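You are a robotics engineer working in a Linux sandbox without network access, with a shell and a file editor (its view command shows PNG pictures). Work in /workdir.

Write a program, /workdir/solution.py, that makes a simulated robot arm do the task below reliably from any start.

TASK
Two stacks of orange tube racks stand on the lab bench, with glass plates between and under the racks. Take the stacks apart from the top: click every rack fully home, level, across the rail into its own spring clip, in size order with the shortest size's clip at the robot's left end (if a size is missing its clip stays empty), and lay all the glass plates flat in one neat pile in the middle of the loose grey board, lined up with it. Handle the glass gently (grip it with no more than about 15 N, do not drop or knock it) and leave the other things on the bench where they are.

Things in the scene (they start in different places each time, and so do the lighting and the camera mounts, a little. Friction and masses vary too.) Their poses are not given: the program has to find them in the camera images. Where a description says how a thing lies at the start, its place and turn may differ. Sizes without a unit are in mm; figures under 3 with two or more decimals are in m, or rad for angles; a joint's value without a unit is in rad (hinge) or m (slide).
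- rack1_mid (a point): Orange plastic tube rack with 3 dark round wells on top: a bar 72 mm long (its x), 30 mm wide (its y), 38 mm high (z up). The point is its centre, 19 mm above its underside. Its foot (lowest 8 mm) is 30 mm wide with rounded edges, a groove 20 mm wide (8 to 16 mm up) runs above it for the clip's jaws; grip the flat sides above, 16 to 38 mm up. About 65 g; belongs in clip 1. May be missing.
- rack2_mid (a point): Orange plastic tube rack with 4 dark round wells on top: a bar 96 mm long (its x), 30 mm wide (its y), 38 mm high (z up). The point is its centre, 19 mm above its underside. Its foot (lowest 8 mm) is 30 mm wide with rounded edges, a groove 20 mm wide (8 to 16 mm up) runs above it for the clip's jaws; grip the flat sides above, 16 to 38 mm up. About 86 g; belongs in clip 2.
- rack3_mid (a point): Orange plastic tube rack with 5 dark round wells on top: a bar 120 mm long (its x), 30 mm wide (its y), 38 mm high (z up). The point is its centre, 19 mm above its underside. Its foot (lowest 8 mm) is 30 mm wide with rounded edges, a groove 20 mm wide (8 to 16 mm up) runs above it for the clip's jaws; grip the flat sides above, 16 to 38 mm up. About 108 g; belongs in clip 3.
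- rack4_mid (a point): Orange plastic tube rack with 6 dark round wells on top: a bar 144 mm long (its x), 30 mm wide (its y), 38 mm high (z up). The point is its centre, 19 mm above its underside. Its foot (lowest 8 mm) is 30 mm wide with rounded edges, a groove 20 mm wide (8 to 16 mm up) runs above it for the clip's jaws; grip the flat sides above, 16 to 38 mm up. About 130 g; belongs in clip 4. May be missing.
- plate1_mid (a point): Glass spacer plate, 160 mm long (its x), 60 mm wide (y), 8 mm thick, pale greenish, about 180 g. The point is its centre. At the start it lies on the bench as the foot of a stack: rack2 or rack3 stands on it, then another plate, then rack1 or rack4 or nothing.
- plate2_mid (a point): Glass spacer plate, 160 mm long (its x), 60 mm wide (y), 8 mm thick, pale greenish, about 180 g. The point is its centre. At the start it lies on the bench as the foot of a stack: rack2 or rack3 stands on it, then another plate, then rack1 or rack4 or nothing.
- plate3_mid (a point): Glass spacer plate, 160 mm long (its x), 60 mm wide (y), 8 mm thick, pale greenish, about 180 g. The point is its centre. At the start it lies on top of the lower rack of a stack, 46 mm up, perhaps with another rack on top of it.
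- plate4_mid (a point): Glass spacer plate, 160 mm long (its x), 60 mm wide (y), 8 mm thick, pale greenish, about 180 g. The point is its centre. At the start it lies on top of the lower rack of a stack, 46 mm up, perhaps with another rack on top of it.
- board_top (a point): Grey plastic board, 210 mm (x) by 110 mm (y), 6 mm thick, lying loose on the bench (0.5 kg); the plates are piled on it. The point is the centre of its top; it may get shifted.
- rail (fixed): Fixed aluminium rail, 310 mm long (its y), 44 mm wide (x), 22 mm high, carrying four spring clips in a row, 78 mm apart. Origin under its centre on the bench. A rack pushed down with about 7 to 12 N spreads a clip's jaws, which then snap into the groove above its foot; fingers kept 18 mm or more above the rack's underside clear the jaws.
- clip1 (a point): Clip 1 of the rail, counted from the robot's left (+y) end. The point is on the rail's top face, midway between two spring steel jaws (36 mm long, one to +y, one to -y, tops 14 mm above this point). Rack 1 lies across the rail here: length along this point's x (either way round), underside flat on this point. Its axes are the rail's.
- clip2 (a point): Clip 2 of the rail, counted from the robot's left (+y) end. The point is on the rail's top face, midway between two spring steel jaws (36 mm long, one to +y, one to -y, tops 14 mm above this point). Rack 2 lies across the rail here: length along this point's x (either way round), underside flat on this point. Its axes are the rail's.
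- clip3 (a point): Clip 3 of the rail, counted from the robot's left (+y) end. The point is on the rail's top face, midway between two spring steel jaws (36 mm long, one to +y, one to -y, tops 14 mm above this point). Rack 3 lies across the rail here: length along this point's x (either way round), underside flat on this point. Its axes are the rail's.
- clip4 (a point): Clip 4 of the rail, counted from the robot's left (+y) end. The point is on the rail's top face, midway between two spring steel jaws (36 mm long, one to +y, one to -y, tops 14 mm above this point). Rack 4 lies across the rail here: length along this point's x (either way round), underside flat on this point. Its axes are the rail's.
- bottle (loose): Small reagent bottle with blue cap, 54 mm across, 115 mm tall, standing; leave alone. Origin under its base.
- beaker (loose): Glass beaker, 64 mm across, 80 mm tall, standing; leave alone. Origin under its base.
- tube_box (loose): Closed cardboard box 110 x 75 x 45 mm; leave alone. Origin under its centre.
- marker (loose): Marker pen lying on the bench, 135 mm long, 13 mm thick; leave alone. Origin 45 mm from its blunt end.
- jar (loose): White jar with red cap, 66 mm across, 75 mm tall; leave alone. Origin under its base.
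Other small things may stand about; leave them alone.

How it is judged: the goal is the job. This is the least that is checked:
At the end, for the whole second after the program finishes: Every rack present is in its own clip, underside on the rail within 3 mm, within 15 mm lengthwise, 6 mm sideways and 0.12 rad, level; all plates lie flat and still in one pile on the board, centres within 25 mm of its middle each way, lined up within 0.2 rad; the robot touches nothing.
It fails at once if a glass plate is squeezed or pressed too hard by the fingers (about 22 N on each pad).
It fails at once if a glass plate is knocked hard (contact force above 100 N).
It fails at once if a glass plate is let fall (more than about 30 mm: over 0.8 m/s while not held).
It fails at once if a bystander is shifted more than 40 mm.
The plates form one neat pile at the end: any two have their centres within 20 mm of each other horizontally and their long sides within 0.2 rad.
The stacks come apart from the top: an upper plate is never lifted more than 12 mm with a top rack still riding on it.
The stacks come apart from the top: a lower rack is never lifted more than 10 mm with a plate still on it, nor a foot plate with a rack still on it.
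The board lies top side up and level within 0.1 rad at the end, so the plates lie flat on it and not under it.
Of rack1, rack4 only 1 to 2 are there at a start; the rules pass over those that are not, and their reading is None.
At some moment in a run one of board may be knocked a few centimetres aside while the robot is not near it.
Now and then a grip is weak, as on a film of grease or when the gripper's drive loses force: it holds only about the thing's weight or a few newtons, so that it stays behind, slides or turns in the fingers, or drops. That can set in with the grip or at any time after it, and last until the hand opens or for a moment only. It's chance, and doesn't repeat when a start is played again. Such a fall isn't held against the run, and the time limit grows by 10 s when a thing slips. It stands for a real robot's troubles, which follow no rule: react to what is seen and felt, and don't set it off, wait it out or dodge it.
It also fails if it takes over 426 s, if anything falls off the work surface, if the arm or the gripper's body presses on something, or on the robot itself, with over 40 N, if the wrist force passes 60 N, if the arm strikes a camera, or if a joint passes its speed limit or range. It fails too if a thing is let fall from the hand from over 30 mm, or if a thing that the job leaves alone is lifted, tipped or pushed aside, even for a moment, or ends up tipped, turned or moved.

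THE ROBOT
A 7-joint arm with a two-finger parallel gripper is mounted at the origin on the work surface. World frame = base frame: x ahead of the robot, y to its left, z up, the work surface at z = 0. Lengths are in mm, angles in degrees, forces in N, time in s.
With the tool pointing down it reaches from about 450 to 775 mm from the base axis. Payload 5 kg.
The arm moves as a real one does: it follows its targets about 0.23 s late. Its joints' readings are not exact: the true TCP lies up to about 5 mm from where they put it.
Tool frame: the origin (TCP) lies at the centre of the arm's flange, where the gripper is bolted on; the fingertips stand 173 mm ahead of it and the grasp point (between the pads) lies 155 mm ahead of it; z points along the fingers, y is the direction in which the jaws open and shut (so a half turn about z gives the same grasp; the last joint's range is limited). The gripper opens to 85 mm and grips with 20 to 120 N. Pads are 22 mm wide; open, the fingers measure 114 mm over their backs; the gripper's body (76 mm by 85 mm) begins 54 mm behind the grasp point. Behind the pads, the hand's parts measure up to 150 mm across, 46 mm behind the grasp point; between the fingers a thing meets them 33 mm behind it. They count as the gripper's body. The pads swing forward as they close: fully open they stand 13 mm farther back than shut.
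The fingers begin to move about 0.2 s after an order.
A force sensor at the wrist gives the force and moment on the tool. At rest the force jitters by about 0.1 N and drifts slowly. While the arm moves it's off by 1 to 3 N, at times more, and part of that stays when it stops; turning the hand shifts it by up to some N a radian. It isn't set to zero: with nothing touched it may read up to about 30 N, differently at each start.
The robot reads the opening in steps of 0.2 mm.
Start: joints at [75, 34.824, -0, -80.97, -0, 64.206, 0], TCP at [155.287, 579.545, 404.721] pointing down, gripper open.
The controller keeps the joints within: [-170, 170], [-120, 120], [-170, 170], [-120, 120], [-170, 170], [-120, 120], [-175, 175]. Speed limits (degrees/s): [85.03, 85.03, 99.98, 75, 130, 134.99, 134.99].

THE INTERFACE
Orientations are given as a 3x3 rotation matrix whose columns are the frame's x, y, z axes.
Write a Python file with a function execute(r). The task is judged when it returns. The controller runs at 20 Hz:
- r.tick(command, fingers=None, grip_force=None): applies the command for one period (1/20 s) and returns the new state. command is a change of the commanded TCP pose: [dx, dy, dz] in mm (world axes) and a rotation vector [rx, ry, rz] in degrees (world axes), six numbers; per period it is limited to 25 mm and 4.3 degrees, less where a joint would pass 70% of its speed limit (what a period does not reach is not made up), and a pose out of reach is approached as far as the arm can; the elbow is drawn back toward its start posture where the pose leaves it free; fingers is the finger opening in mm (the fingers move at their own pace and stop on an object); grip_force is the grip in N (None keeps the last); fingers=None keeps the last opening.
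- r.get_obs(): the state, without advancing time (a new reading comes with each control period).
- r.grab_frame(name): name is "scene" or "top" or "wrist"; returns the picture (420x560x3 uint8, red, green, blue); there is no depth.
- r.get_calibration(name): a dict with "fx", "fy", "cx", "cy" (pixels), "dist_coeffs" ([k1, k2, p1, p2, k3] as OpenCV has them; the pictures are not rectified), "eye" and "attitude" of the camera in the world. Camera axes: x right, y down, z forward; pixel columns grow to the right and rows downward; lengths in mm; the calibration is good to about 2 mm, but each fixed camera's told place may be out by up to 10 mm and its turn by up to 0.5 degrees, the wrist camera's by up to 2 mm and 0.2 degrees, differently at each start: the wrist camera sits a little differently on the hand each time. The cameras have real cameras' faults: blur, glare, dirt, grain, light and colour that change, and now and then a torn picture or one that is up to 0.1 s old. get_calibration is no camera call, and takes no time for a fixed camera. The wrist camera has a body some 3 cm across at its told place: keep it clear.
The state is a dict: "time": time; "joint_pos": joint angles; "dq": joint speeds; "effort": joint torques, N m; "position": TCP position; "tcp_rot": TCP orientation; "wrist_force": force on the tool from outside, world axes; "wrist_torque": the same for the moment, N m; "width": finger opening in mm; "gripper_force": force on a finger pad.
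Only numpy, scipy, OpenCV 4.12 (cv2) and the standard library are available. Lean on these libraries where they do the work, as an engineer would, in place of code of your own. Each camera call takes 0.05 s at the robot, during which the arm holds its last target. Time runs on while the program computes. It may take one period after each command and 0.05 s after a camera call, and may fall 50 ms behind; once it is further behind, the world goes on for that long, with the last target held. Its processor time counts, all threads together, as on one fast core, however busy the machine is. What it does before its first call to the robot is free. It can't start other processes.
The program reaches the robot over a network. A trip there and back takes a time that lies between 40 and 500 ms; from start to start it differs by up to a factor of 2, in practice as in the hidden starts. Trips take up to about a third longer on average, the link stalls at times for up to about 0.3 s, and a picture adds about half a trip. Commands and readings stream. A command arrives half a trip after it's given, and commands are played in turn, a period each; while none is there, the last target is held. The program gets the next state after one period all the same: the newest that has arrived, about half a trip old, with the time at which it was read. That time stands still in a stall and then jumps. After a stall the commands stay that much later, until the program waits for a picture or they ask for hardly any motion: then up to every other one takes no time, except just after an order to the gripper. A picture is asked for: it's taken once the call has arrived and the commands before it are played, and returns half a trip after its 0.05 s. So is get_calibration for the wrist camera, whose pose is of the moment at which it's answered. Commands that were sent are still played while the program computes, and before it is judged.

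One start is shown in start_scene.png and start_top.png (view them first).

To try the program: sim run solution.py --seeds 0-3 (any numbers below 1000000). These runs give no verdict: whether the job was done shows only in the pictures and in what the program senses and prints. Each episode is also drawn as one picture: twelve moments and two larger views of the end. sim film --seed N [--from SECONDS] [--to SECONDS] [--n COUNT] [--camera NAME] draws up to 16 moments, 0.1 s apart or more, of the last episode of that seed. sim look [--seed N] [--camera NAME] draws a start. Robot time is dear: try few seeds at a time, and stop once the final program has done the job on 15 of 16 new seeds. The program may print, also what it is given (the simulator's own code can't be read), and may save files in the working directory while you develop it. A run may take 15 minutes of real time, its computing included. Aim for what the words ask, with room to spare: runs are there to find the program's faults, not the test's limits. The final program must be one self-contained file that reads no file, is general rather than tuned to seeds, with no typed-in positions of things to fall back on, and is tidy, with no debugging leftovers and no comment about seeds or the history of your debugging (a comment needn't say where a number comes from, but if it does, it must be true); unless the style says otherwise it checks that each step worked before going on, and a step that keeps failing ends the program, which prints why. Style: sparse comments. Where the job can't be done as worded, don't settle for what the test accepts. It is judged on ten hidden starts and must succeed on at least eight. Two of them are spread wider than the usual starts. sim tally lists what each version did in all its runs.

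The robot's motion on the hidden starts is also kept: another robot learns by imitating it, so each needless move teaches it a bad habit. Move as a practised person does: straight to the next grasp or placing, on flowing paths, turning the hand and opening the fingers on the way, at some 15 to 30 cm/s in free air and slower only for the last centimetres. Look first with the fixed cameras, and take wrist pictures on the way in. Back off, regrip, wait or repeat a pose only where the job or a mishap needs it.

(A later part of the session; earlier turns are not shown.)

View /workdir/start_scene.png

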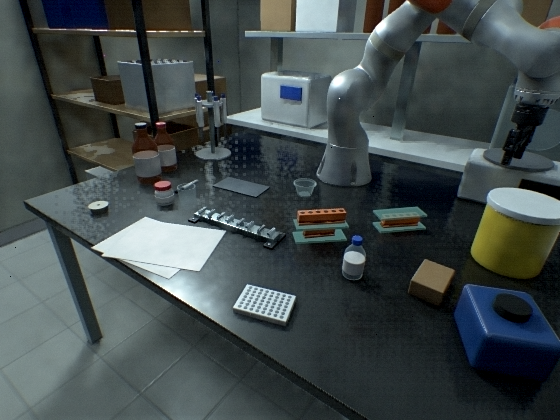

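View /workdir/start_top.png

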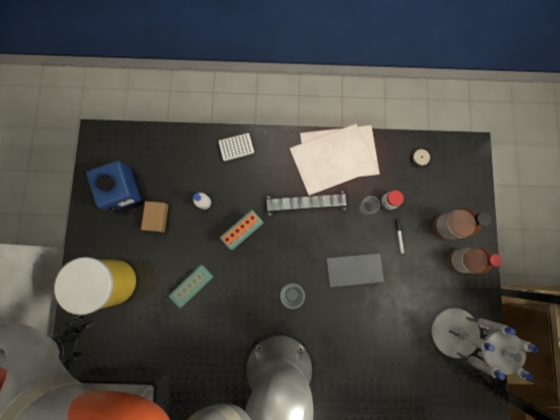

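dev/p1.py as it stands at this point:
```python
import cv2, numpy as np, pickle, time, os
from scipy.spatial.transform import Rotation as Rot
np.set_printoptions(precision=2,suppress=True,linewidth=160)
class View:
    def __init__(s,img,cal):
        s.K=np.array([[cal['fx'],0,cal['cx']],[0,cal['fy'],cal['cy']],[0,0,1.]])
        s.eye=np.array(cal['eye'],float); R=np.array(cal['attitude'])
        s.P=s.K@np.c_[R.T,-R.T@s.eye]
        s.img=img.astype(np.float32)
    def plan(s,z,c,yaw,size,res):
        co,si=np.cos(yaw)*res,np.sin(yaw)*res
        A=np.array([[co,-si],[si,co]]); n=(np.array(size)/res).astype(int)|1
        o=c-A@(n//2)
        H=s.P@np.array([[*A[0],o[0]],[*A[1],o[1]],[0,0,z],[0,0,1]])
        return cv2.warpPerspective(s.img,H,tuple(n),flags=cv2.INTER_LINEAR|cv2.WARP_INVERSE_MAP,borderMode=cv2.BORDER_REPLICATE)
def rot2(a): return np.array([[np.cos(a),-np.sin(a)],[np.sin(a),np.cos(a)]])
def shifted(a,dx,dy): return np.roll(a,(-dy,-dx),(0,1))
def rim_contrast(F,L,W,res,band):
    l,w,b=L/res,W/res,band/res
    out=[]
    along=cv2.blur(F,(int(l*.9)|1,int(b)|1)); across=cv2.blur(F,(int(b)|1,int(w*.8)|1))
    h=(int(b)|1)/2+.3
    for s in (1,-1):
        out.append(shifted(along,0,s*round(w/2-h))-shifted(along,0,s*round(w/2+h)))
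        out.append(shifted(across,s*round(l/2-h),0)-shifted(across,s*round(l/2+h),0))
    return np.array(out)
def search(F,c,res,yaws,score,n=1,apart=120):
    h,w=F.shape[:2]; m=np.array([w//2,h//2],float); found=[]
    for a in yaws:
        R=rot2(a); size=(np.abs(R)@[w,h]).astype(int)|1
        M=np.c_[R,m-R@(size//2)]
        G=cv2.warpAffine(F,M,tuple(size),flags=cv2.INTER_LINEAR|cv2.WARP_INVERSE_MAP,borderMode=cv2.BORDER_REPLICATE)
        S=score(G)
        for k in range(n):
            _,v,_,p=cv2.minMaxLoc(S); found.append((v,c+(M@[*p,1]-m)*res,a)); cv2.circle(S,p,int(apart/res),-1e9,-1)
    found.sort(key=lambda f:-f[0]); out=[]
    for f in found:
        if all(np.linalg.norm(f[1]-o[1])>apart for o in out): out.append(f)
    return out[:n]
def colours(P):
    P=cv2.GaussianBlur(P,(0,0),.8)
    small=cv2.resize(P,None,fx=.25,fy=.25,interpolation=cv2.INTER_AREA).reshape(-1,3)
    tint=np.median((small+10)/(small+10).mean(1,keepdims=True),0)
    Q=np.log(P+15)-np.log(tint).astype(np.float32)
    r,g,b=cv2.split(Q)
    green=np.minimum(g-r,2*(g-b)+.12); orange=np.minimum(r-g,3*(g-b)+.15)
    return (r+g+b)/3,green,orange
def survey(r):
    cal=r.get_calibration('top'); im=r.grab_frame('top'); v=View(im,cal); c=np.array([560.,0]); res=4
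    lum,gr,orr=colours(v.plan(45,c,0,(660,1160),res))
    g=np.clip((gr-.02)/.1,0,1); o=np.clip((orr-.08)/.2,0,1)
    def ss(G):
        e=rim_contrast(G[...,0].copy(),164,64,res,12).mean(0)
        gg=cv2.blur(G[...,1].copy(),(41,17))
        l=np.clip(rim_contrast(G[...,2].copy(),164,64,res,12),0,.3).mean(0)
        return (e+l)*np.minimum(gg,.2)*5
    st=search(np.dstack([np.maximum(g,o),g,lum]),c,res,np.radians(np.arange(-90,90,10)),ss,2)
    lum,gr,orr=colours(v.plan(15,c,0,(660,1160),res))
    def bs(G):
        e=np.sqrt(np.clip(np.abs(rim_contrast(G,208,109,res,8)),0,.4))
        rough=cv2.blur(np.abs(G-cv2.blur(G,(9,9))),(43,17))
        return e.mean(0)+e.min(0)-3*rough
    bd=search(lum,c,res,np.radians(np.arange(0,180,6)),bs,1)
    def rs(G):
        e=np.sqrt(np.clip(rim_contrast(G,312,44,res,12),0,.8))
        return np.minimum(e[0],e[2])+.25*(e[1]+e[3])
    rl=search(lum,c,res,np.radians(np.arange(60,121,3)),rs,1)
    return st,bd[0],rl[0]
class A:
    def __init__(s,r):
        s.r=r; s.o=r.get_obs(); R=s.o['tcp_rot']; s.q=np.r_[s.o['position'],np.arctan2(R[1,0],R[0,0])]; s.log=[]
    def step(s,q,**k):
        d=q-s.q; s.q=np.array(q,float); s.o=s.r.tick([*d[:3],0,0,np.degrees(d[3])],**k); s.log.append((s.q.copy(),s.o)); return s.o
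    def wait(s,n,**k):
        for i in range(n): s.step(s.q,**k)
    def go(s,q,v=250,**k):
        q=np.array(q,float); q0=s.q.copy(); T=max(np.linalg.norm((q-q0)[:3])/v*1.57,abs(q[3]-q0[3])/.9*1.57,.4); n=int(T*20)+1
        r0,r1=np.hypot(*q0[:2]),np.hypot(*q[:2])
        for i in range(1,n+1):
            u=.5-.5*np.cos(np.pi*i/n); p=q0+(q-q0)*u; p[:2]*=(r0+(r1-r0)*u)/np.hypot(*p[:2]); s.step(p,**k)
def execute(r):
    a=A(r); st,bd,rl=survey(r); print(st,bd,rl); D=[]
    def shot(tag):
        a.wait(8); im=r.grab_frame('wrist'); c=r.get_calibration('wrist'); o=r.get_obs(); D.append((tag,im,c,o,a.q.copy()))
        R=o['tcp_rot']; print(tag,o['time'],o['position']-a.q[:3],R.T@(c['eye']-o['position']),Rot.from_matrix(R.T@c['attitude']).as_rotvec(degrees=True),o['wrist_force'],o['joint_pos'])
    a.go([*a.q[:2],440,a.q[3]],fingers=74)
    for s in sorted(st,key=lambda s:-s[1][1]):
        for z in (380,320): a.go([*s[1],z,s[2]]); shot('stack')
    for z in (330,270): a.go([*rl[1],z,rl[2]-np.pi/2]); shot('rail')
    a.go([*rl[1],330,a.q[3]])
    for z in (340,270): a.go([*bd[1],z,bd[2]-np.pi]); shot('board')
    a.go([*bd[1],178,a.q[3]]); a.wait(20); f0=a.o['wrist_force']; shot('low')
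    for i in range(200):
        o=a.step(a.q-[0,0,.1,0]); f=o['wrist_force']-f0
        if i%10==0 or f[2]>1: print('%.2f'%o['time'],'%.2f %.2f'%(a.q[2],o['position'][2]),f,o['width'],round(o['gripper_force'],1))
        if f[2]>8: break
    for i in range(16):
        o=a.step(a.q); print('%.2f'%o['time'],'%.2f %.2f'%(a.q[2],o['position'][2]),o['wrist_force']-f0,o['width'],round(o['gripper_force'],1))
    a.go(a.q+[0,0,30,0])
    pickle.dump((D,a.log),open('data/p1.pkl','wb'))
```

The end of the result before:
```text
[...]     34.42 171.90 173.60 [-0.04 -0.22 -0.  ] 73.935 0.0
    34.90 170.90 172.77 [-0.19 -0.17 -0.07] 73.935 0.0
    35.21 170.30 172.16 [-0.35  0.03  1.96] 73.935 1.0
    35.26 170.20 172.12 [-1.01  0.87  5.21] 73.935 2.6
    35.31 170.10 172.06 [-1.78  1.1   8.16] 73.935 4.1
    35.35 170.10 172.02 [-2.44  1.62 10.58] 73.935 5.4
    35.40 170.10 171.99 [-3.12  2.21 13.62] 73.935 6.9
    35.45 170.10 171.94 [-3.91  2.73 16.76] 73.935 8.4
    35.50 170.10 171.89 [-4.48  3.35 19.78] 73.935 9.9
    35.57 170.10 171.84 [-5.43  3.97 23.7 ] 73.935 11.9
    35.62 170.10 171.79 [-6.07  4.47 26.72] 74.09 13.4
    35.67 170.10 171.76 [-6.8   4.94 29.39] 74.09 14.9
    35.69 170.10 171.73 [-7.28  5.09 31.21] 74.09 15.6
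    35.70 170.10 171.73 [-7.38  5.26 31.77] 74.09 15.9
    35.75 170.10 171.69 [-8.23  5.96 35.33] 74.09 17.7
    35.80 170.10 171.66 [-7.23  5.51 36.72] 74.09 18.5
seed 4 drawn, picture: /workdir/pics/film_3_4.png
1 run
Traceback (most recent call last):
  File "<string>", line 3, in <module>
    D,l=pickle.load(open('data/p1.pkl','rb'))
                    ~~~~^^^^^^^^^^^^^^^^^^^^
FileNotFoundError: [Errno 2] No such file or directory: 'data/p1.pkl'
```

```bash
cd /workdir; python - <<'E'
s=open('dev/p1.py').read()
i=s.index("    a.go([*bd[1],178")
s=s[:i]+'''    pickle.dump((D,a.log),open('data/p1.pkl','wb'))
    a.go([*bd[1],174.5,a.q[3]]); a.wait(20,grip_force=20); f0=a.o['wrist_force']; shot('low')
    pickle.dump((D,a.log),open('data/p1.pkl','wb'))
    for i in range(60):
        w=max(74-i*.75,54)
        o=a.step(a.q,fingers=w); print('%.2f'%o['time'],w,'%.2f'%(o['position'][2]),o['wrist_force']-f0,round(o['width'],2),round(o['gripper_force'],1))
    a.wait(15,fingers=74)
    a.go(a.q+[0,0,30,0])
'''
open('dev/p1.py','w').write(s)
E
sim run dev/p1.py --seeds 4 | tail -66; python -c "
import pickle,cv2,numpy as np
D,l=pickle.load(open('data/p1.pkl','rb'))
t=[d[1][...,::-1] for d in D]
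cv2.imwrite('o.png',np.vstack([np.hstack(t[i:i+3]) for i in (0,3,6)]))
for q,o in l[8:85:2]: print('%.2f'%o['time'],q[:3].round(1),o['position'].round(1),o['wrist_force'].round(1))
"
```

View /workdir/o.png

```text
    rail 20.6667 [0.01 0.01 0.  ] [69.04  2.42 30.05] [-12.42 -12.39  89.38] [-6.31  0.9  -1.76] [-10.98  44.81   2.08 -86.14  -1.94  49.09  -2.23]
    board 25.5833 [ 0.01  0.01 -0.01] [69.05  2.42 30.04] [-12.42 -12.38  89.38] [-4.99  0.91 -1.86] [-28.31  32.1  -11.73 -97.35   7.95  51.36  46.73]
    board 27.8833 [ 0.   -0.   -0.01] [69.04  2.41 30.04] [-12.42 -12.39  89.38] [-4.89  0.82 -1.53] [-31.25  38.48  -7.8  -99.06   7.12  42.94  47.41]
    low 31.3167 [ 0.01 -0.   -0.  ] [69.04  2.42 30.05] [-12.42 -12.38  89.38] [-5.09  0.67 -2.15] [-34.69  48.73  -3.16 -98.67   4.39  32.72  49.53]
    31.38 74.0 174.51 [-0.3  -0.11 -0.11] 73.94 0.0
    31.43 73.25 174.50 [-0.15 -0.1   0.08] 73.94 0.0
    31.48 72.5 174.51 [-0.21 -0.15  0.02] 73.94 0.0
    31.52 71.75 174.49 [-0.28 -0.11 -0.06] 73.94 0.0
    31.54 71.0 174.50 [-0.22 -0.12  0.06] 73.94 0.0
    31.59 70.25 174.51 [-0.27 -0.17 -0.22] 73.94 0.0
    31.64 69.5 174.51 [-0.32 -0.15 -0.08] 73.94 0.0
    31.69 68.75 174.49 [-0.29 -0.28 -0.1 ] 73.94 0.0
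    31.76 68.0 174.50 [-0.23 -0.07 -0.12] 73.94 0.0
    31.81 67.25 174.50 [-0.35 -0.05  0.02] 73.94 0.0
    31.86 66.5 174.50 [-0.25 -0.23 -0.08] 73.94 0.0
    31.90 65.75 174.50 [-0.24 -0.19 -0.2 ] 73.94 0.0
    31.95 65.0 174.50 [-0.26 -0.15 -0.  ] 73.94 0.0
    32.00 64.25 174.50 [-0.31 -0.21 -0.07] 73.94 0.0
    32.05 63.5 174.50 [-0.23 -0.21 -0.06] 73.94 0.0
    32.10 62.75 174.48 [-0.21 -0.12 -0.11] 73.94 0.0
    32.15 62.0 174.50 [-0.27 -0.25 -0.32] 73.62 0.0
    32.20 61.25 174.50 [-0.3  -0.17 -0.08] 73.0 0.0
    32.25 60.5 174.49 [-0.29 -0.23 -0.2 ] 72.23 0.0
    32.34 59.75 174.50 [-0.29 -0.11 -0.11] 70.99 0.0
    32.39 59.0 174.50 [-0.28 -0.24 -0.09] 70.22 0.0
    32.47 58.25 174.51 [-0.39 -0.13 -0.06] 68.82 0.0
    32.52 57.5 174.49 [-0.29 -0.1  -0.28] 68.2 0.0
    32.57 56.75 174.50 [-0.44 -0.15 -0.18] 67.42 0.0
    32.62 56.0 174.50 [-0.2  -0.15 -0.08] 66.81 0.0
    32.66 55.25 174.49 [0.03 0.28 1.22] 66.18 1.0
    32.71 54.5 174.57 [3.1  1.11 7.6 ] 65.41 4.5
    32.76 54 174.70 [ 4.05  1.61 11.82] 64.79 6.5
    32.81 54 174.81 [ 4.75  1.86 15.46] 64.02 8.4
    32.86 54 174.93 [ 5.35  2.34 18.98] 63.24 10.2
    32.91 54 175.05 [ 5.61  2.87 25.05] 62.62 13.2
    32.96 54 175.18 [ 5.62  3.81 31.69] 61.84 16.5
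    33.00 54 175.29 [ 6.35  3.55 26.45] 61.53 13.1
    33.05 54 175.43 [ 8.21  3.16 30.39] 60.76 15.3
    33.10 54 175.51 [ 5.82  4.04 34.75] 60.45 17.3
    33.15 54 175.52 [ 6.07  4.03 34.7 ] 60.45 17.3
    33.19 54 175.50 [ 6.16  4.05 34.54] 60.45 17.3
    33.24 54 175.51 [ 6.19  4.08 34.57] 60.45 17.3
    33.29 54 175.51 [ 6.17  4.   34.59] 60.45 17.3
    33.34 54 175.50 [ 6.13  4.09 34.58] 60.45 17.2
    33.39 54 175.51 [ 6.11  3.91 34.48] 60.45 17.2
    33.44 54 175.52 [ 6.07  4.   34.47] 60.45 17.2
    33.49 54 175.51 [ 6.09  4.04 34.29] 60.45 17.2
    33.55 54 175.50 [ 6.2   4.14 34.45] 60.45 17.2
    33.60 54 175.51 [ 6.04  3.96 34.36] 60.45 17.2
    33.65 54 175.51 [ 6.22  4.08 34.32] 60.45 17.2
    33.70 54 175.51 [ 6.18  4.   34.39] 60.45 17.2
    33.75 54 175.50 [ 6.01  3.96 34.43] 60.45 17.2
    33.80 54 175.51 [ 6.04  4.08 34.37] 60.45 17.2
    33.84 54 175.51 [ 6.17  4.04 34.3 ] 60.45 17.2
    33.84 54 175.51 [ 6.17  4.04 34.3 ] 60.45 17.2
    33.84 54 175.51 [ 6.17  4.04 34.3 ] 60.45 17.2
    33.84 54 175.51 [ 6.17  4.04 34.3 ] 60.45 17.2
    34.06 54 175.51 [ 6.15  4.05 34.39] 60.45 17.1
    34.11 54 175.51 [ 6.2   3.96 34.05] 60.45 17.1
    34.16 54 175.50 [ 6.15  4.03 34.23] 60.45 17.1
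    34.21 54 175.50 [ 6.04  4.03 34.14] 60.45 17.1
    34.27 54 175.50 [ 6.1   3.95 34.21] 60.45 17.1
    34.32 54 175.50 [ 6.25  4.16 34.38] 60.45 17.1
    34.37 54 175.51 [ 6.15  3.98 34.12] 60.45 17.1
seed 4 drawn, picture: /workdir/pics/film_4_4.png
1 run
1.08 [155.3 579.5 440. ] [155.3 579.6 404.7] [-6.6 -0.4 -1.9]
1.13 [156.2 579.2 439.9] [155.3 579.5 404.7] [-6.5 -0.6 -1.9]
1.23 [158.8 578.2 439.4] [155.3 579.5 404.7] [-6.5 -0.6 -2. ]
1.42 [163.1 576.5 438.7] [155.3 579.5 405.2] [-6.2 -0.7 -2.5]
1.54 [169.2 574.1 437.7] [155.3 579.5 409.8] [-6.4 -0.8 -3.3]
1.63 [177.  570.9 436.5] [155.3 579.6 417. ] [-6.7 -0.7 -2.4]
1.73 [186.4 566.8 434.9] [155.3 579.7 426.3] [-6.2 -0.7 -1.9]
1.81 [197.3 561.9 433.2] [155.3 579.7 432. ] [-6.1 -0.3 -1.3]
1.84 [209.7 556.  431.2] [155.4 579.6 433.9] [-6.1 -0.4 -1.3]
1.94 [223.5 549.1 429. ] [155.8 579.4 437.3] [-6.7 -0.6 -1.4]
2.14 [238.4 541.1 426.7] [160.5 577.6 438.7] [-7.1  0.4 -1.8]
2.25 [254.4 531.9 424.1] [165.6 575.5 438.1] [-7.1 -0.4 -1.9]
2.35 [271.2 521.6 421.5] [172.  572.9 437.2] [-6.3 -0.2 -2.1]
2.44 [288.6 510.1 418.7] [179.4 569.9 436. ] [-6.9 -0.4 -1.7]
2.54 [306.3 497.4 415.9] [188.9 565.7 434.5] [-7.4 -0.2 -1.8]
2.64 [324.1 483.8 412.9] [200.  560.7 432.7] [-7.1 -0.1 -1. ]
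2.72 [341.6 469.2 410. ] [209.3 556.2 431.3] [-7.1  0.2 -1.9]
2.81 [358.6 453.9 407.1] [221.6 550.  429.3] [-7.1 -0.  -1.8]
2.91 [374.8 438.  404.1] [236.3 542.3 427. ] [-6.8  0.7 -1.1]
3.01 [390.1 421.9 401.3] [252.  533.4 424.5] [-6.8  0.9 -2.2]
3.15 [404.3 405.8 398.5] [275.4 518.9 420.8] [-5.4 -0.3 -1.6]
3.25 [417.2 390.  395.9] [288.2 510.4 418.8] [-6.7  1.  -2.3]
3.26 [428.8 374.7 393.3] [289.2 509.7 418.6] [-6.5  0.3 -2.2]
3.30 [439.1 360.1 391. ] [294.3 506.1 417.8] [-6.6  0.8 -1.4]
3.40 [448.1 346.6 388.8] [308.6 495.8 415.4] [-6.2  1.  -1.5]
3.62 [455.8 334.2 386.8] [344.3 466.9 409.5] [-6.2  1.6 -2.1]
3.68 [462.2 323.2 385.1] [355.3 456.9 407.6] [-6.8  0.5 -1.9]
3.78 [467.5 313.8 383.5] [371.5 441.5 404.7] [-6.3  0.9 -1.9]
3.92 [471.7 305.9 382.3] [391.7 420.3 400.9] [-7.   0.8 -2.6]
3.97 [474.9 299.7 381.3] [398.8 412.3 399.6] [-6.3 -0.2 -2.7]
3.97 [477.2 295.2 380.6] [398.8 412.3 399.6] [-6.3 -0.2 -2.7]
4.22 [478.5 292.5 380.1] [430.5 372.4 392.9] [-5.4  0.6 -2.2]
4.33 [478.9 291.6 380. ] [440.5 358.2 390.6] [-5.9  0.4 -2.8]
4.35 [478.9 291.6 380. ] [442.7 354.8 390.1] [-6.2  0.6 -2.7]
4.45 [478.9 291.6 380. ] [451.1 341.9 388. ] [-6.  -0.1 -2.2]
4.64 [478.9 291.6 380. ] [462.3 323.2 385. ] [-5.6  0.6 -2.3]
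4.74 [478.9 291.6 380. ] [467.  314.6 383.7] [-5.5  0.7 -1.7]
6.41 [478.9 291.6 373. ] [478.9 291.6 380. ] [-5.9  1.1 -1.9]
6.51 [478.9 291.6 355.2] [478.9 291.6 380. ] [-5.9  1.1 -1.9]
```

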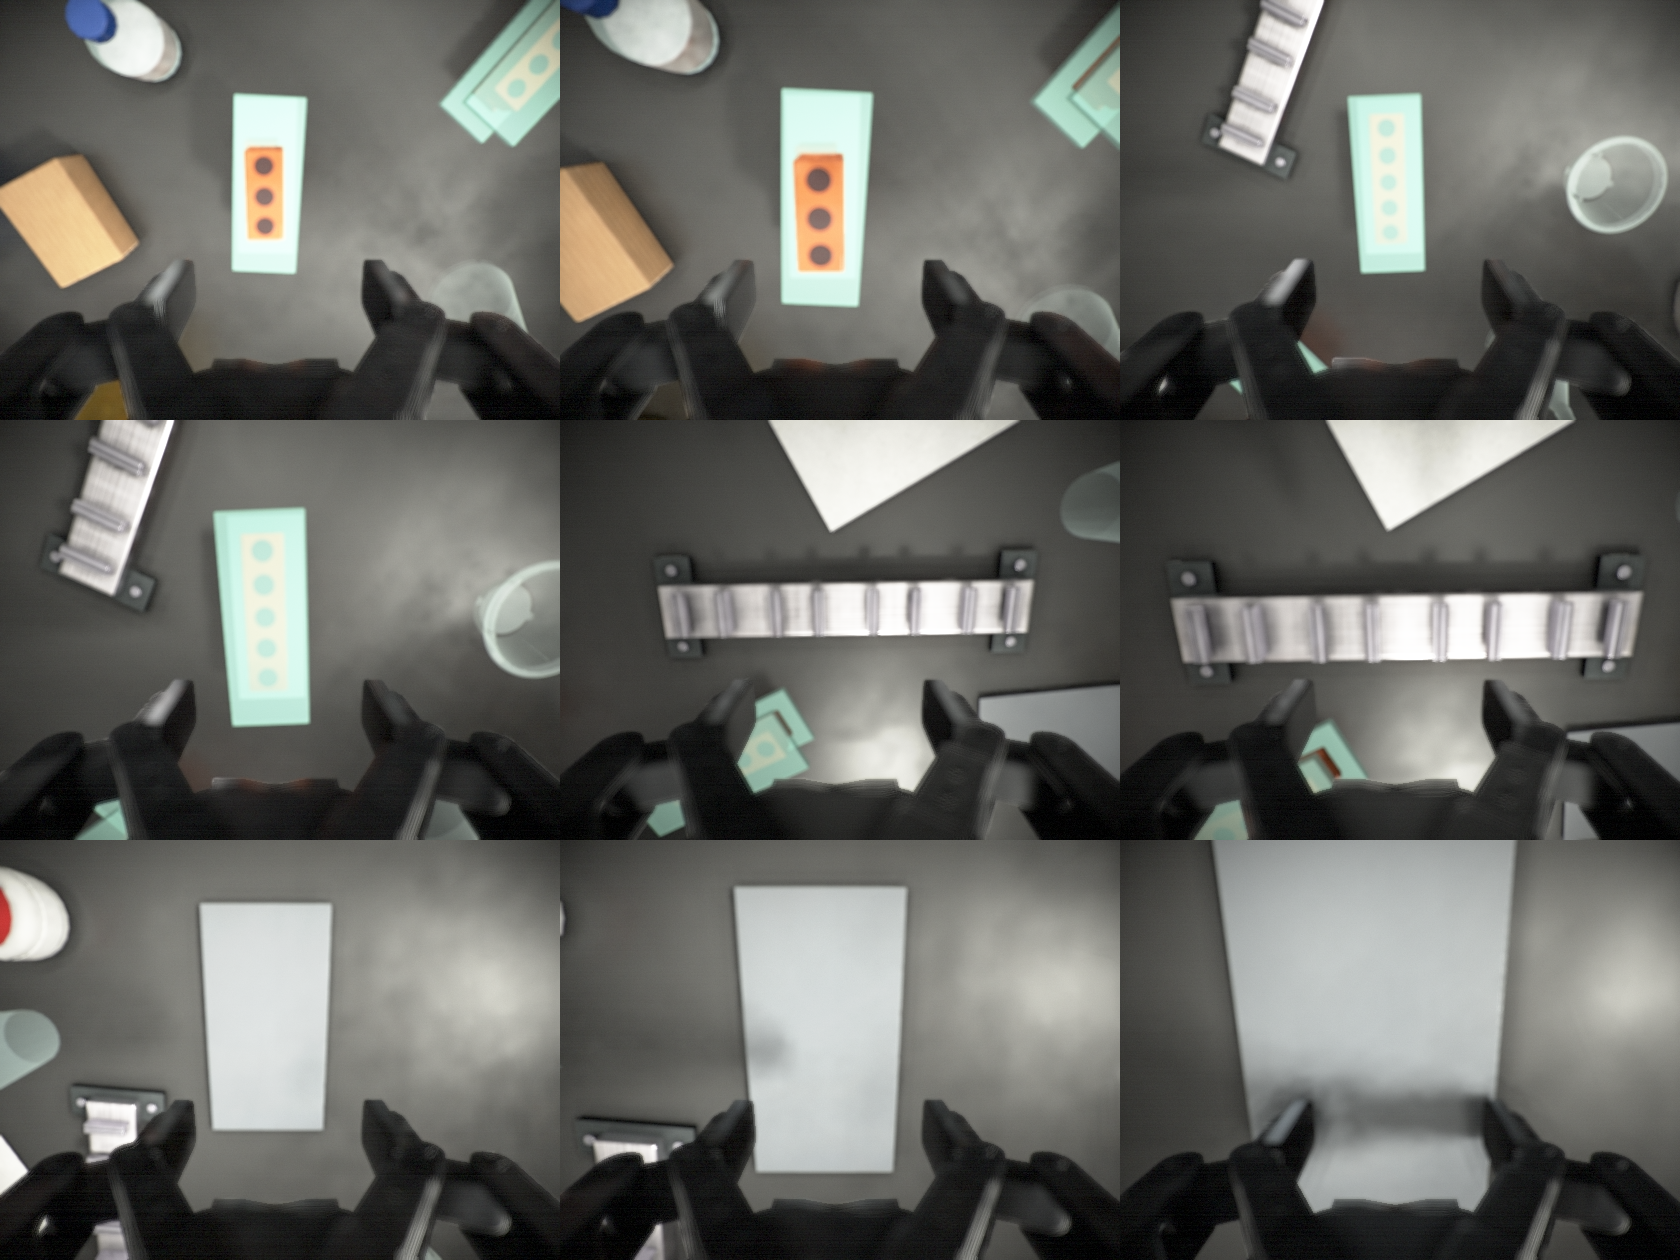

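```bash
cd /workdir; mkdir -p src; cat > src/a_vision.py <<'E'
"""Take two stacks of tube racks and glass plates apart: racks into their clips, plates onto the board."""
from dataclasses import dataclass, replace

import cv2
import numpy as np
from scipy.ndimage import gaussian_filter1d, map_coordinates
from scipy.optimize import least_squares
from scipy.spatial.transform import Rotation

cv2.setNumThreads(1)

PLATE = (160.0, 60.0, 8.0)
BOARD = (210.0, 110.0, 6.0)
RAIL = (44.0, 310.0, 22.0)
RACK_W, RACK_H, WELL_PITCH, WELL_RADIUS = 30.0, 38.0, 24.0, 7.5
CLIP_PITCH = 78.0


class Failure(Exception):
    pass


def turn(yaw):
    return np.array([[np.cos(yaw), -np.sin(yaw)], [np.sin(yaw), np.cos(yaw)]])


def nearest_half_turn(yaw, to):
    return to + (yaw - to + np.pi / 2) % np.pi - np.pi / 2


@dataclass
class Box:
    """A cuboid; pose is x, y, z of the centre of its top face, then yaw, pitch, roll."""
    size: tuple
    pose: np.ndarray
    score: float = 0.0

    @staticmethod
    def level(size, xy, top, yaw, score=0.0):
        return Box(size, np.array([*xy, top, yaw, 0.0, 0.0]), score)

    xy = property(lambda self: self.pose[:2])
    top = property(lambda self: self.pose[2])
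    yaw = property(lambda self: self.pose[3])
    rot = property(lambda self: Rotation.from_euler("ZYX", self.pose[3:]).as_matrix())

    def world(self, points):
        return np.asarray(points) @ self.rot.T + self.pose[:3]

    def local(self, points):
        return (np.asarray(points) - self.pose[:3]) @ self.rot

    def corners(self, grow=0.0):
        l, w, h = self.size[0] / 2 + grow, self.size[1] / 2 + grow, self.size[2]
        return self.world([(x, y, z) for z in (0, -h) for x, y in ((l, w), (-l, w), (-l, -w), (l, -w))])


def rack_size(wells):
    return (wells * WELL_PITCH, RACK_W, RACK_H)


def well_count(rack):
    return round(rack.size[0] / WELL_PITCH)


# ---------------------------------------------------------------- vision

class View:
    """An undistorted picture with its camera, and a mask of the pixels that are not hidden."""

    def __init__(self, picture, cal):
        k = np.array([[cal["fx"], 0, cal["cx"]], [0, cal["fy"], cal["cy"]], [0, 0, 1.0]])
        self.eye, attitude = np.asarray(cal["eye"]), np.asarray(cal["attitude"])
        self.matrix = k @ np.c_[attitude.T, -attitude.T @ self.eye]
        maps = cv2.initUndistortRectifyMap(k, np.asarray(cal["dist_coeffs"]), None, k, picture.shape[1::-1], cv2.CV_32FC1)
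        self.rgb = cv2.remap(picture.astype(np.float32), *maps, cv2.INTER_LINEAR, borderMode=cv2.BORDER_REPLICATE)
        self.log = np.log(cv2.GaussianBlur(self.rgb, (0, 0), 0.8) + 15)
        sample = self.log[::8, ::8].reshape(-1, 3)
        self.log -= np.median(sample - sample.mean(1, keepdims=True), 0)
        red, green, blue = cv2.split(self.log)
        self.bright = (red + green + blue) / 3
        self.green = np.clip((np.minimum(green - red, 2 * (green - blue) + 0.12) - 0.02) / 0.1, 0, 1)
        self.orange = np.clip((np.minimum(red - green, 3 * (green - blue) + 0.15) - 0.08) / 0.2, 0, 1)
        self.clear = np.zeros(picture.shape[:2], np.float32)
        self.clear[6:-6, 6:-6] = 1

    def project(self, points):
        p = points @ self.matrix[:, :3].T + self.matrix[:, 3]
        return p[:, :2] / np.maximum(p[:, 2:], 1.0)

    def hide(self, points):
        hull = cv2.convexHull(np.clip(self.project(points), -5000, 5000).astype(np.int32))
        cv2.fillConvexPoly(self.clear, hull, 0)

    def plan(self, image, z, centre, yaw, size, res):
        """The image mapped onto a level plane, and the affine map from its pixels to world x, y."""
        n = (np.asarray(size) / res).astype(int) | 1
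        axes = turn(yaw) * res
        to_world = np.c_[axes, centre - axes @ (n // 2)]
        homography = self.matrix @ np.vstack([to_world, [0, 0, z], [0, 0, 1]])
        flags = cv2.INTER_LINEAR | cv2.WARP_INVERSE_MAP
        return cv2.warpPerspective(image, homography, tuple(n), flags=flags, borderMode=cv2.BORDER_REPLICATE), to_world

    def sample(self, image, pixels):
        return map_coordinates(image, [pixels[..., 1], pixels[..., 0]], order=1, mode="nearest")

    def mean_on(self, image, box):
        weight, value = (self.plan(a, box.top, box.xy, box.yaw, np.array(box.size[:2]) - 6, 2.0)[0] for a in (self.clear, image))
        return float((weight * value).sum() / (weight.sum() + 1e-6))


def shifted(image, dx, dy):
    return cv2.warpAffine(image, np.array([[1.0, 0, -dx], [0, 1.0, -dy]]), image.shape[1::-1])


def odd(n):
    return int(n) | 1


def find_outline(view, guess, reach, swing, res=1.5):
    """The best match of a level box's top outline within reach (mm) and swing (rad) of the guess."""
    l, w = guess.size[0] / res, guess.size[1] / res
    size = np.array(guess.size[:2]) + 2 * reach + 8 * res
    step = 3.0 * res / max(guess.size[:2])
    layers = np.dstack([view.log, view.clear])
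    best = replace(guess, score=-1.0)
    for yaw in guess.yaw + np.arange(-swing, swing + step / 2, step):
        plan, to_world = view.plan(layers, guess.top, guess.xy, yaw, size, res)
        score = 0
        for dx, dy, length in ((1, 0, w), (0, 1, l)):
            slope = cv2.blur(cv2.Sobel(plan, cv2.CV_32F, dx, dy, scale=0.25), (1 + 8 * dy, 1 + 8 * dx))
            strength = np.sqrt(cv2.transform(slope * slope, np.array([[1, 1, 1, 0]]) / 3))
            edge = strength / (strength + 0.08) * (plan[..., 3] > 0.99)
            edge = cv2.blur(edge, (odd(length * dy), odd(length * dx))) * (length / (l + w) + 0.5) / 4
            score = score + shifted(edge, dx * l / 2, dy * w / 2) + shifted(edge, -dx * l / 2, -dy * w / 2)
        mask = np.zeros(score.shape, np.uint8)
        cv2.circle(mask, (score.shape[1] // 2, score.shape[0] // 2), int(reach / res), 1, -1)
        _, value, _, at = cv2.minMaxLoc(score, mask)
        if value > best.score:
            best = Box.level(guess.size, to_world @ [*at, 1], guess.top, yaw, value)
    return best


def rim_points(box, eye, silhouette=True):
    """Points along a box's outline as seen from eye, with their outward normals, in the box's frame."""
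    points, normals, half = [], [], np.array(box.size[:2]) / 2
    for axis in (0, 1):
        for sign in (1, -1):
            side_seen = sign * box.local(eye)[axis] > half[axis]
            if side_seen and not silhouette:
                continue
            along = np.linspace(4 - half[1 - axis], half[1 - axis] - 4, int(np.clip(half[1 - axis] / 3, 12, 30)))
            p = np.zeros((len(along), 3))
            p[:, axis], p[:, 1 - axis], p[:, 2] = sign * half[axis], along, -box.size[2] * side_seen
            points.append(p)
            normals.append(np.tile(np.eye(3)[axis] * sign, (len(p), 1)))
    return np.vstack(points), np.vstack(normals)


def well_points(rack):
    angle = np.linspace(0, 2 * np.pi, 16, endpoint=False)
    ring = np.c_[np.cos(angle), np.sin(angle), 0 * angle]
    n = well_count(rack)
    centres = [((i - (n - 1) / 2) * WELL_PITCH, 0, 0) for i in range(n)]
    return np.vstack([c + WELL_RADIUS * ring for c in centres]), np.tile(-ring, (n, 1))


def fit_edges(view, box, points, normals, freedom, ranges=(5, 3, 2)):
    """Pull the pose onto the picture's edges. freedom is the spread allowed to each pose value.
    The score is the share of the visible points that lie on an edge."""
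    start, freedom = box.pose.copy(), np.array([*freedom, 1.0])
    free = np.flatnonzero(freedom)
    tangents = np.cross([0, 0, 1.0], normals)
    channels = cv2.split(view.rgb)

    def posed(u):
        change = np.zeros(7)
        change[free] = u * freedom[free]
        return replace(box, pose=start + change[:6]), change[6]

    u, score = np.zeros(len(free)), 0.0
    for reach in ranges:
        now, _ = posed(u)
        at = view.project(now.world(points))
        along = view.project(now.world(points + tangents)) - at
        along /= np.linalg.norm(along, axis=1, keepdims=True)
        across = along[:, ::-1] * [-1, 1]
        seen = (view.sample(view.clear, at + reach * across) > 0.99) & (view.sample(view.clear, at - reach * across) > 0.99)
        if seen.sum() < 12:
            return replace(now, score=0.0)
        at, along, across, model = at[seen], along[seen], across[seen], points[seen]
        offsets = np.arange(-reach - 3, reach + 3.1, 0.5)
        grid = at[:, None, None] + offsets[:, None, None] * across[:, None, None] + np.array([-1.5, 0, 1.5])[:, None] * along[:, None, None]
        profile = np.stack([view.sample(c, grid).mean(2) for c in channels])
        slope = np.linalg.norm(gaussian_filter1d(profile, 2.0, axis=2, order=1), axis=0)[:, 5:-5]
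        peak = slope[:, 1:-1].argmax(1) + 1
        before, top, after = (slope[np.arange(len(peak)), peak + i] for i in (-1, 0, 1))
        weight = ((top > before) & (top > after)) * top / (top + 1.0)
        offset = offsets[5:-5][peak] + 0.25 * np.clip((after - before) / np.maximum(2 * top - before - after, 1e-6), -1, 1)
        found = at + offset[:, None] * across
        outward = np.sign(np.sum((view.project(now.world(model + normals[seen])) - at) * across, 1))

        def misfit(u):
            fitted, bloom = posed(u)
            return np.sum((view.project(fitted.world(model)) - found) * across, 1) + bloom * outward

        u = least_squares(lambda u: np.r_[weight * misfit(u), 0.4 * u], u, loss="cauchy", f_scale=reach / 5, max_nfev=6).x
        score = float(np.mean((np.abs(misfit(u)) < 0.9) & (weight > 0.3)))
    return replace(posed(u)[0], score=score)


def fit_slab(view, box, freedom, **options):
    return fit_edges(view, box, *rim_points(box, view.eye), freedom, **options)


def find_racks(view, centre, top, reach):
    """Rows of dark wells in an orange surface near the given height, as racks, the clearest first."""
    res = 1.25
    plan, to_world = view.plan(np.dstack([view.log, view.clear]), top, centre, 0, [2 * reach + 170] * 2, res)
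    radius = np.hypot(*np.mgrid[-10:11, -10:11]) * res
    disc, ring = (np.float32(m) / m.sum() for m in (radius < 5.5, (radius > 9) & (radius < 12)))
    inner, outer = cv2.filter2D(plan, -1, disc), cv2.filter2D(plan, -1, ring)
    well = (outer - inner)[..., 0] * np.clip((outer[..., 0] - outer[..., 2] - 0.1) / 0.15, 0, 1) * (inner[..., 3] > 0.7)
    rows, cols = np.nonzero((well == cv2.dilate(well, np.ones((13, 13)))) & (well > 0.18))
    depth, spots = well[rows, cols], np.c_[cols, rows, np.ones(len(rows))] @ to_world.T
    racks, used = [], set()
    for first in np.argsort(-depth):
        if first in used:
            continue
        alike = [i for i in np.flatnonzero(depth > 0.5 * depth[first]) if i not in used]
        best = []
        for second in alike:
            if not 0.78 < np.linalg.norm(spots[second] - spots[first]) / WELL_PITCH < 1.25:
                continue
            row = [first, second]
            for _ in range(2):
                while True:
                    miss = np.linalg.norm(spots[alike] - (2 * spots[row[-1]] - spots[row[-2]]), axis=1)
                    if miss.min() > 4.0:
                        break
                    row.append(alike[miss.argmin()])
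                row.reverse()
            best = max(best, row, key=len)
        if 3 <= len(best) <= 6:
            used.update(best)
            span = spots[best[-1]] - spots[best[0]]
            scale = WELL_PITCH * (len(best) - 1) / np.linalg.norm(span)
            middle = view.eye + (np.r_[spots[best].mean(0), top] - view.eye) * scale
            rack = Box.level(rack_size(len(best)), middle[:2], middle[2], np.arctan2(span[1], span[0]), depth[best].mean())
            if np.linalg.norm(rack.xy - centre) < reach:
                racks.append(rack)
    return racks


def fit_rack(view, rack, freedom, **options):
    return fit_edges(view, rack, *well_points(rack), freedom, **options)
E
cat > dev/t1.py <<'E'
import sys,pickle,time; sys.path.insert(0,'src')
from a_vision import *
np.set_printoptions(precision=2,suppress=True,linewidth=160)
D,l=pickle.load(open('data/p1.pkl','rb')); out=[]
def draw(v,I,b,c=(0,0,255)):
    cv2.polylines(I,[np.round(v.project(b.corners()[:4])*16).astype(np.int32)],True,c,1,cv2.LINE_AA,4)
for tag,im,c,o,q in D:
    t=time.time(); v=View(im,c); I=np.ascontiguousarray(v.rgb[...,::-1]).astype(np.uint8); t1=time.time()
    if tag=='stack':
        for rk in find_racks(v,q[:2],92,60)+find_racks(v,q[:2],46,60):
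            f=fit_rack(v,rk,(5,5,10,.1,0,0)); print('  rack',rk.size,rk.pose,rk.score,f.pose,f.score); draw(v,I,f,(255,0,0))
        b=find_outline(v,Box.level(PLATE,q[:2],54,q[3]),35,.5); f=fit_slab(v,b,(5,5,5,.1,0,0))
    elif tag=='rail':
        b=find_outline(v,Box.level(RAIL,q[:2],22,q[3]),35,.1); f=fit_edges(v,b,*rim_points(b,v.eye,False),(5,5,5,.1,0,0))
    elif tag=='board':
        b=find_outline(v,Box.level(BOARD,q[:2],6,q[3]),35,.2); f=fit_slab(v,b,(5,5,5,.1,0,0))
    else: continue
    print(tag,b.pose,round(b.score,2),f.pose,round(f.score,2),'%.3f %.3f'%(t1-t,time.time()-t1)); draw(v,I,f); out.append(I)
cv2.imwrite('o.png',np.vstack([np.hstack(out[i:i+3]) for i in (0,3)]))
E
python dev/t1.py
```

View /workdir/o.png

```text
  rack (72.0, 30.0, 38.0) [493.15 297.79  89.82   2.62   0.     0.  ] 0.524244 [493.64 297.19  93.88   2.62   0.     0.  ] 1.0
  rack (72.0, 30.0, 38.0) [493.97 296.55  96.99   2.62   0.     0.  ] 0.5252206 [493.66 297.17  93.96   2.62   0.     0.  ] 1.0
stack [490.49 298.42  54.    -0.57   0.     0.  ] 0.82 [491.01 298.79  53.63  -0.57   0.     0.  ] 1.0 0.009 0.075
  rack (72.0, 30.0, 38.0) [492.73 297.37  90.33   2.62   0.     0.  ] 0.6098736 [493.21 297.22  92.5    2.62   0.     0.  ] 1.0
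stack [490.49 298.42  54.    -0.57   0.     0.  ] 0.85 [490.8  298.78  52.63  -0.57   0.     0.  ] 1.0 0.007 0.062
stack [471.72  28.38  54.    -1.19   0.     0.  ] 0.83 [471.61  28.26  53.64  -1.18   0.     0.  ] 1.0 0.006 0.053
stack [471.72  28.38  54.    -1.19   0.     0.  ] 0.85 [471.57  28.49  52.84  -1.18   0.     0.  ] 1.0 0.005 0.055
rail [ 599.81 -105.07   22.     -0.09    0.      0.  ] 0.86 [ 599.93 -104.94   23.31   -0.09    0.      0.  ] 1.0 0.006 0.026
rail [ 599.81 -105.07   22.     -0.09    0.      0.  ] 0.87 [ 599.83 -105.01   22.45   -0.09    0.      0.  ] 0.89 0.006 0.025
board [ 435.95 -327.59    6.     -1.58    0.      0.  ] 0.81 [ 436.72 -328.41    5.96   -1.57    0.      0.  ] 1.0 0.005 0.031
board [ 435.95 -327.59    6.     -1.58    0.      0.  ] 0.84 [ 436.56 -328.21    5.07   -1.57    0.      0.  ] 0.94 0.006 0.037
```

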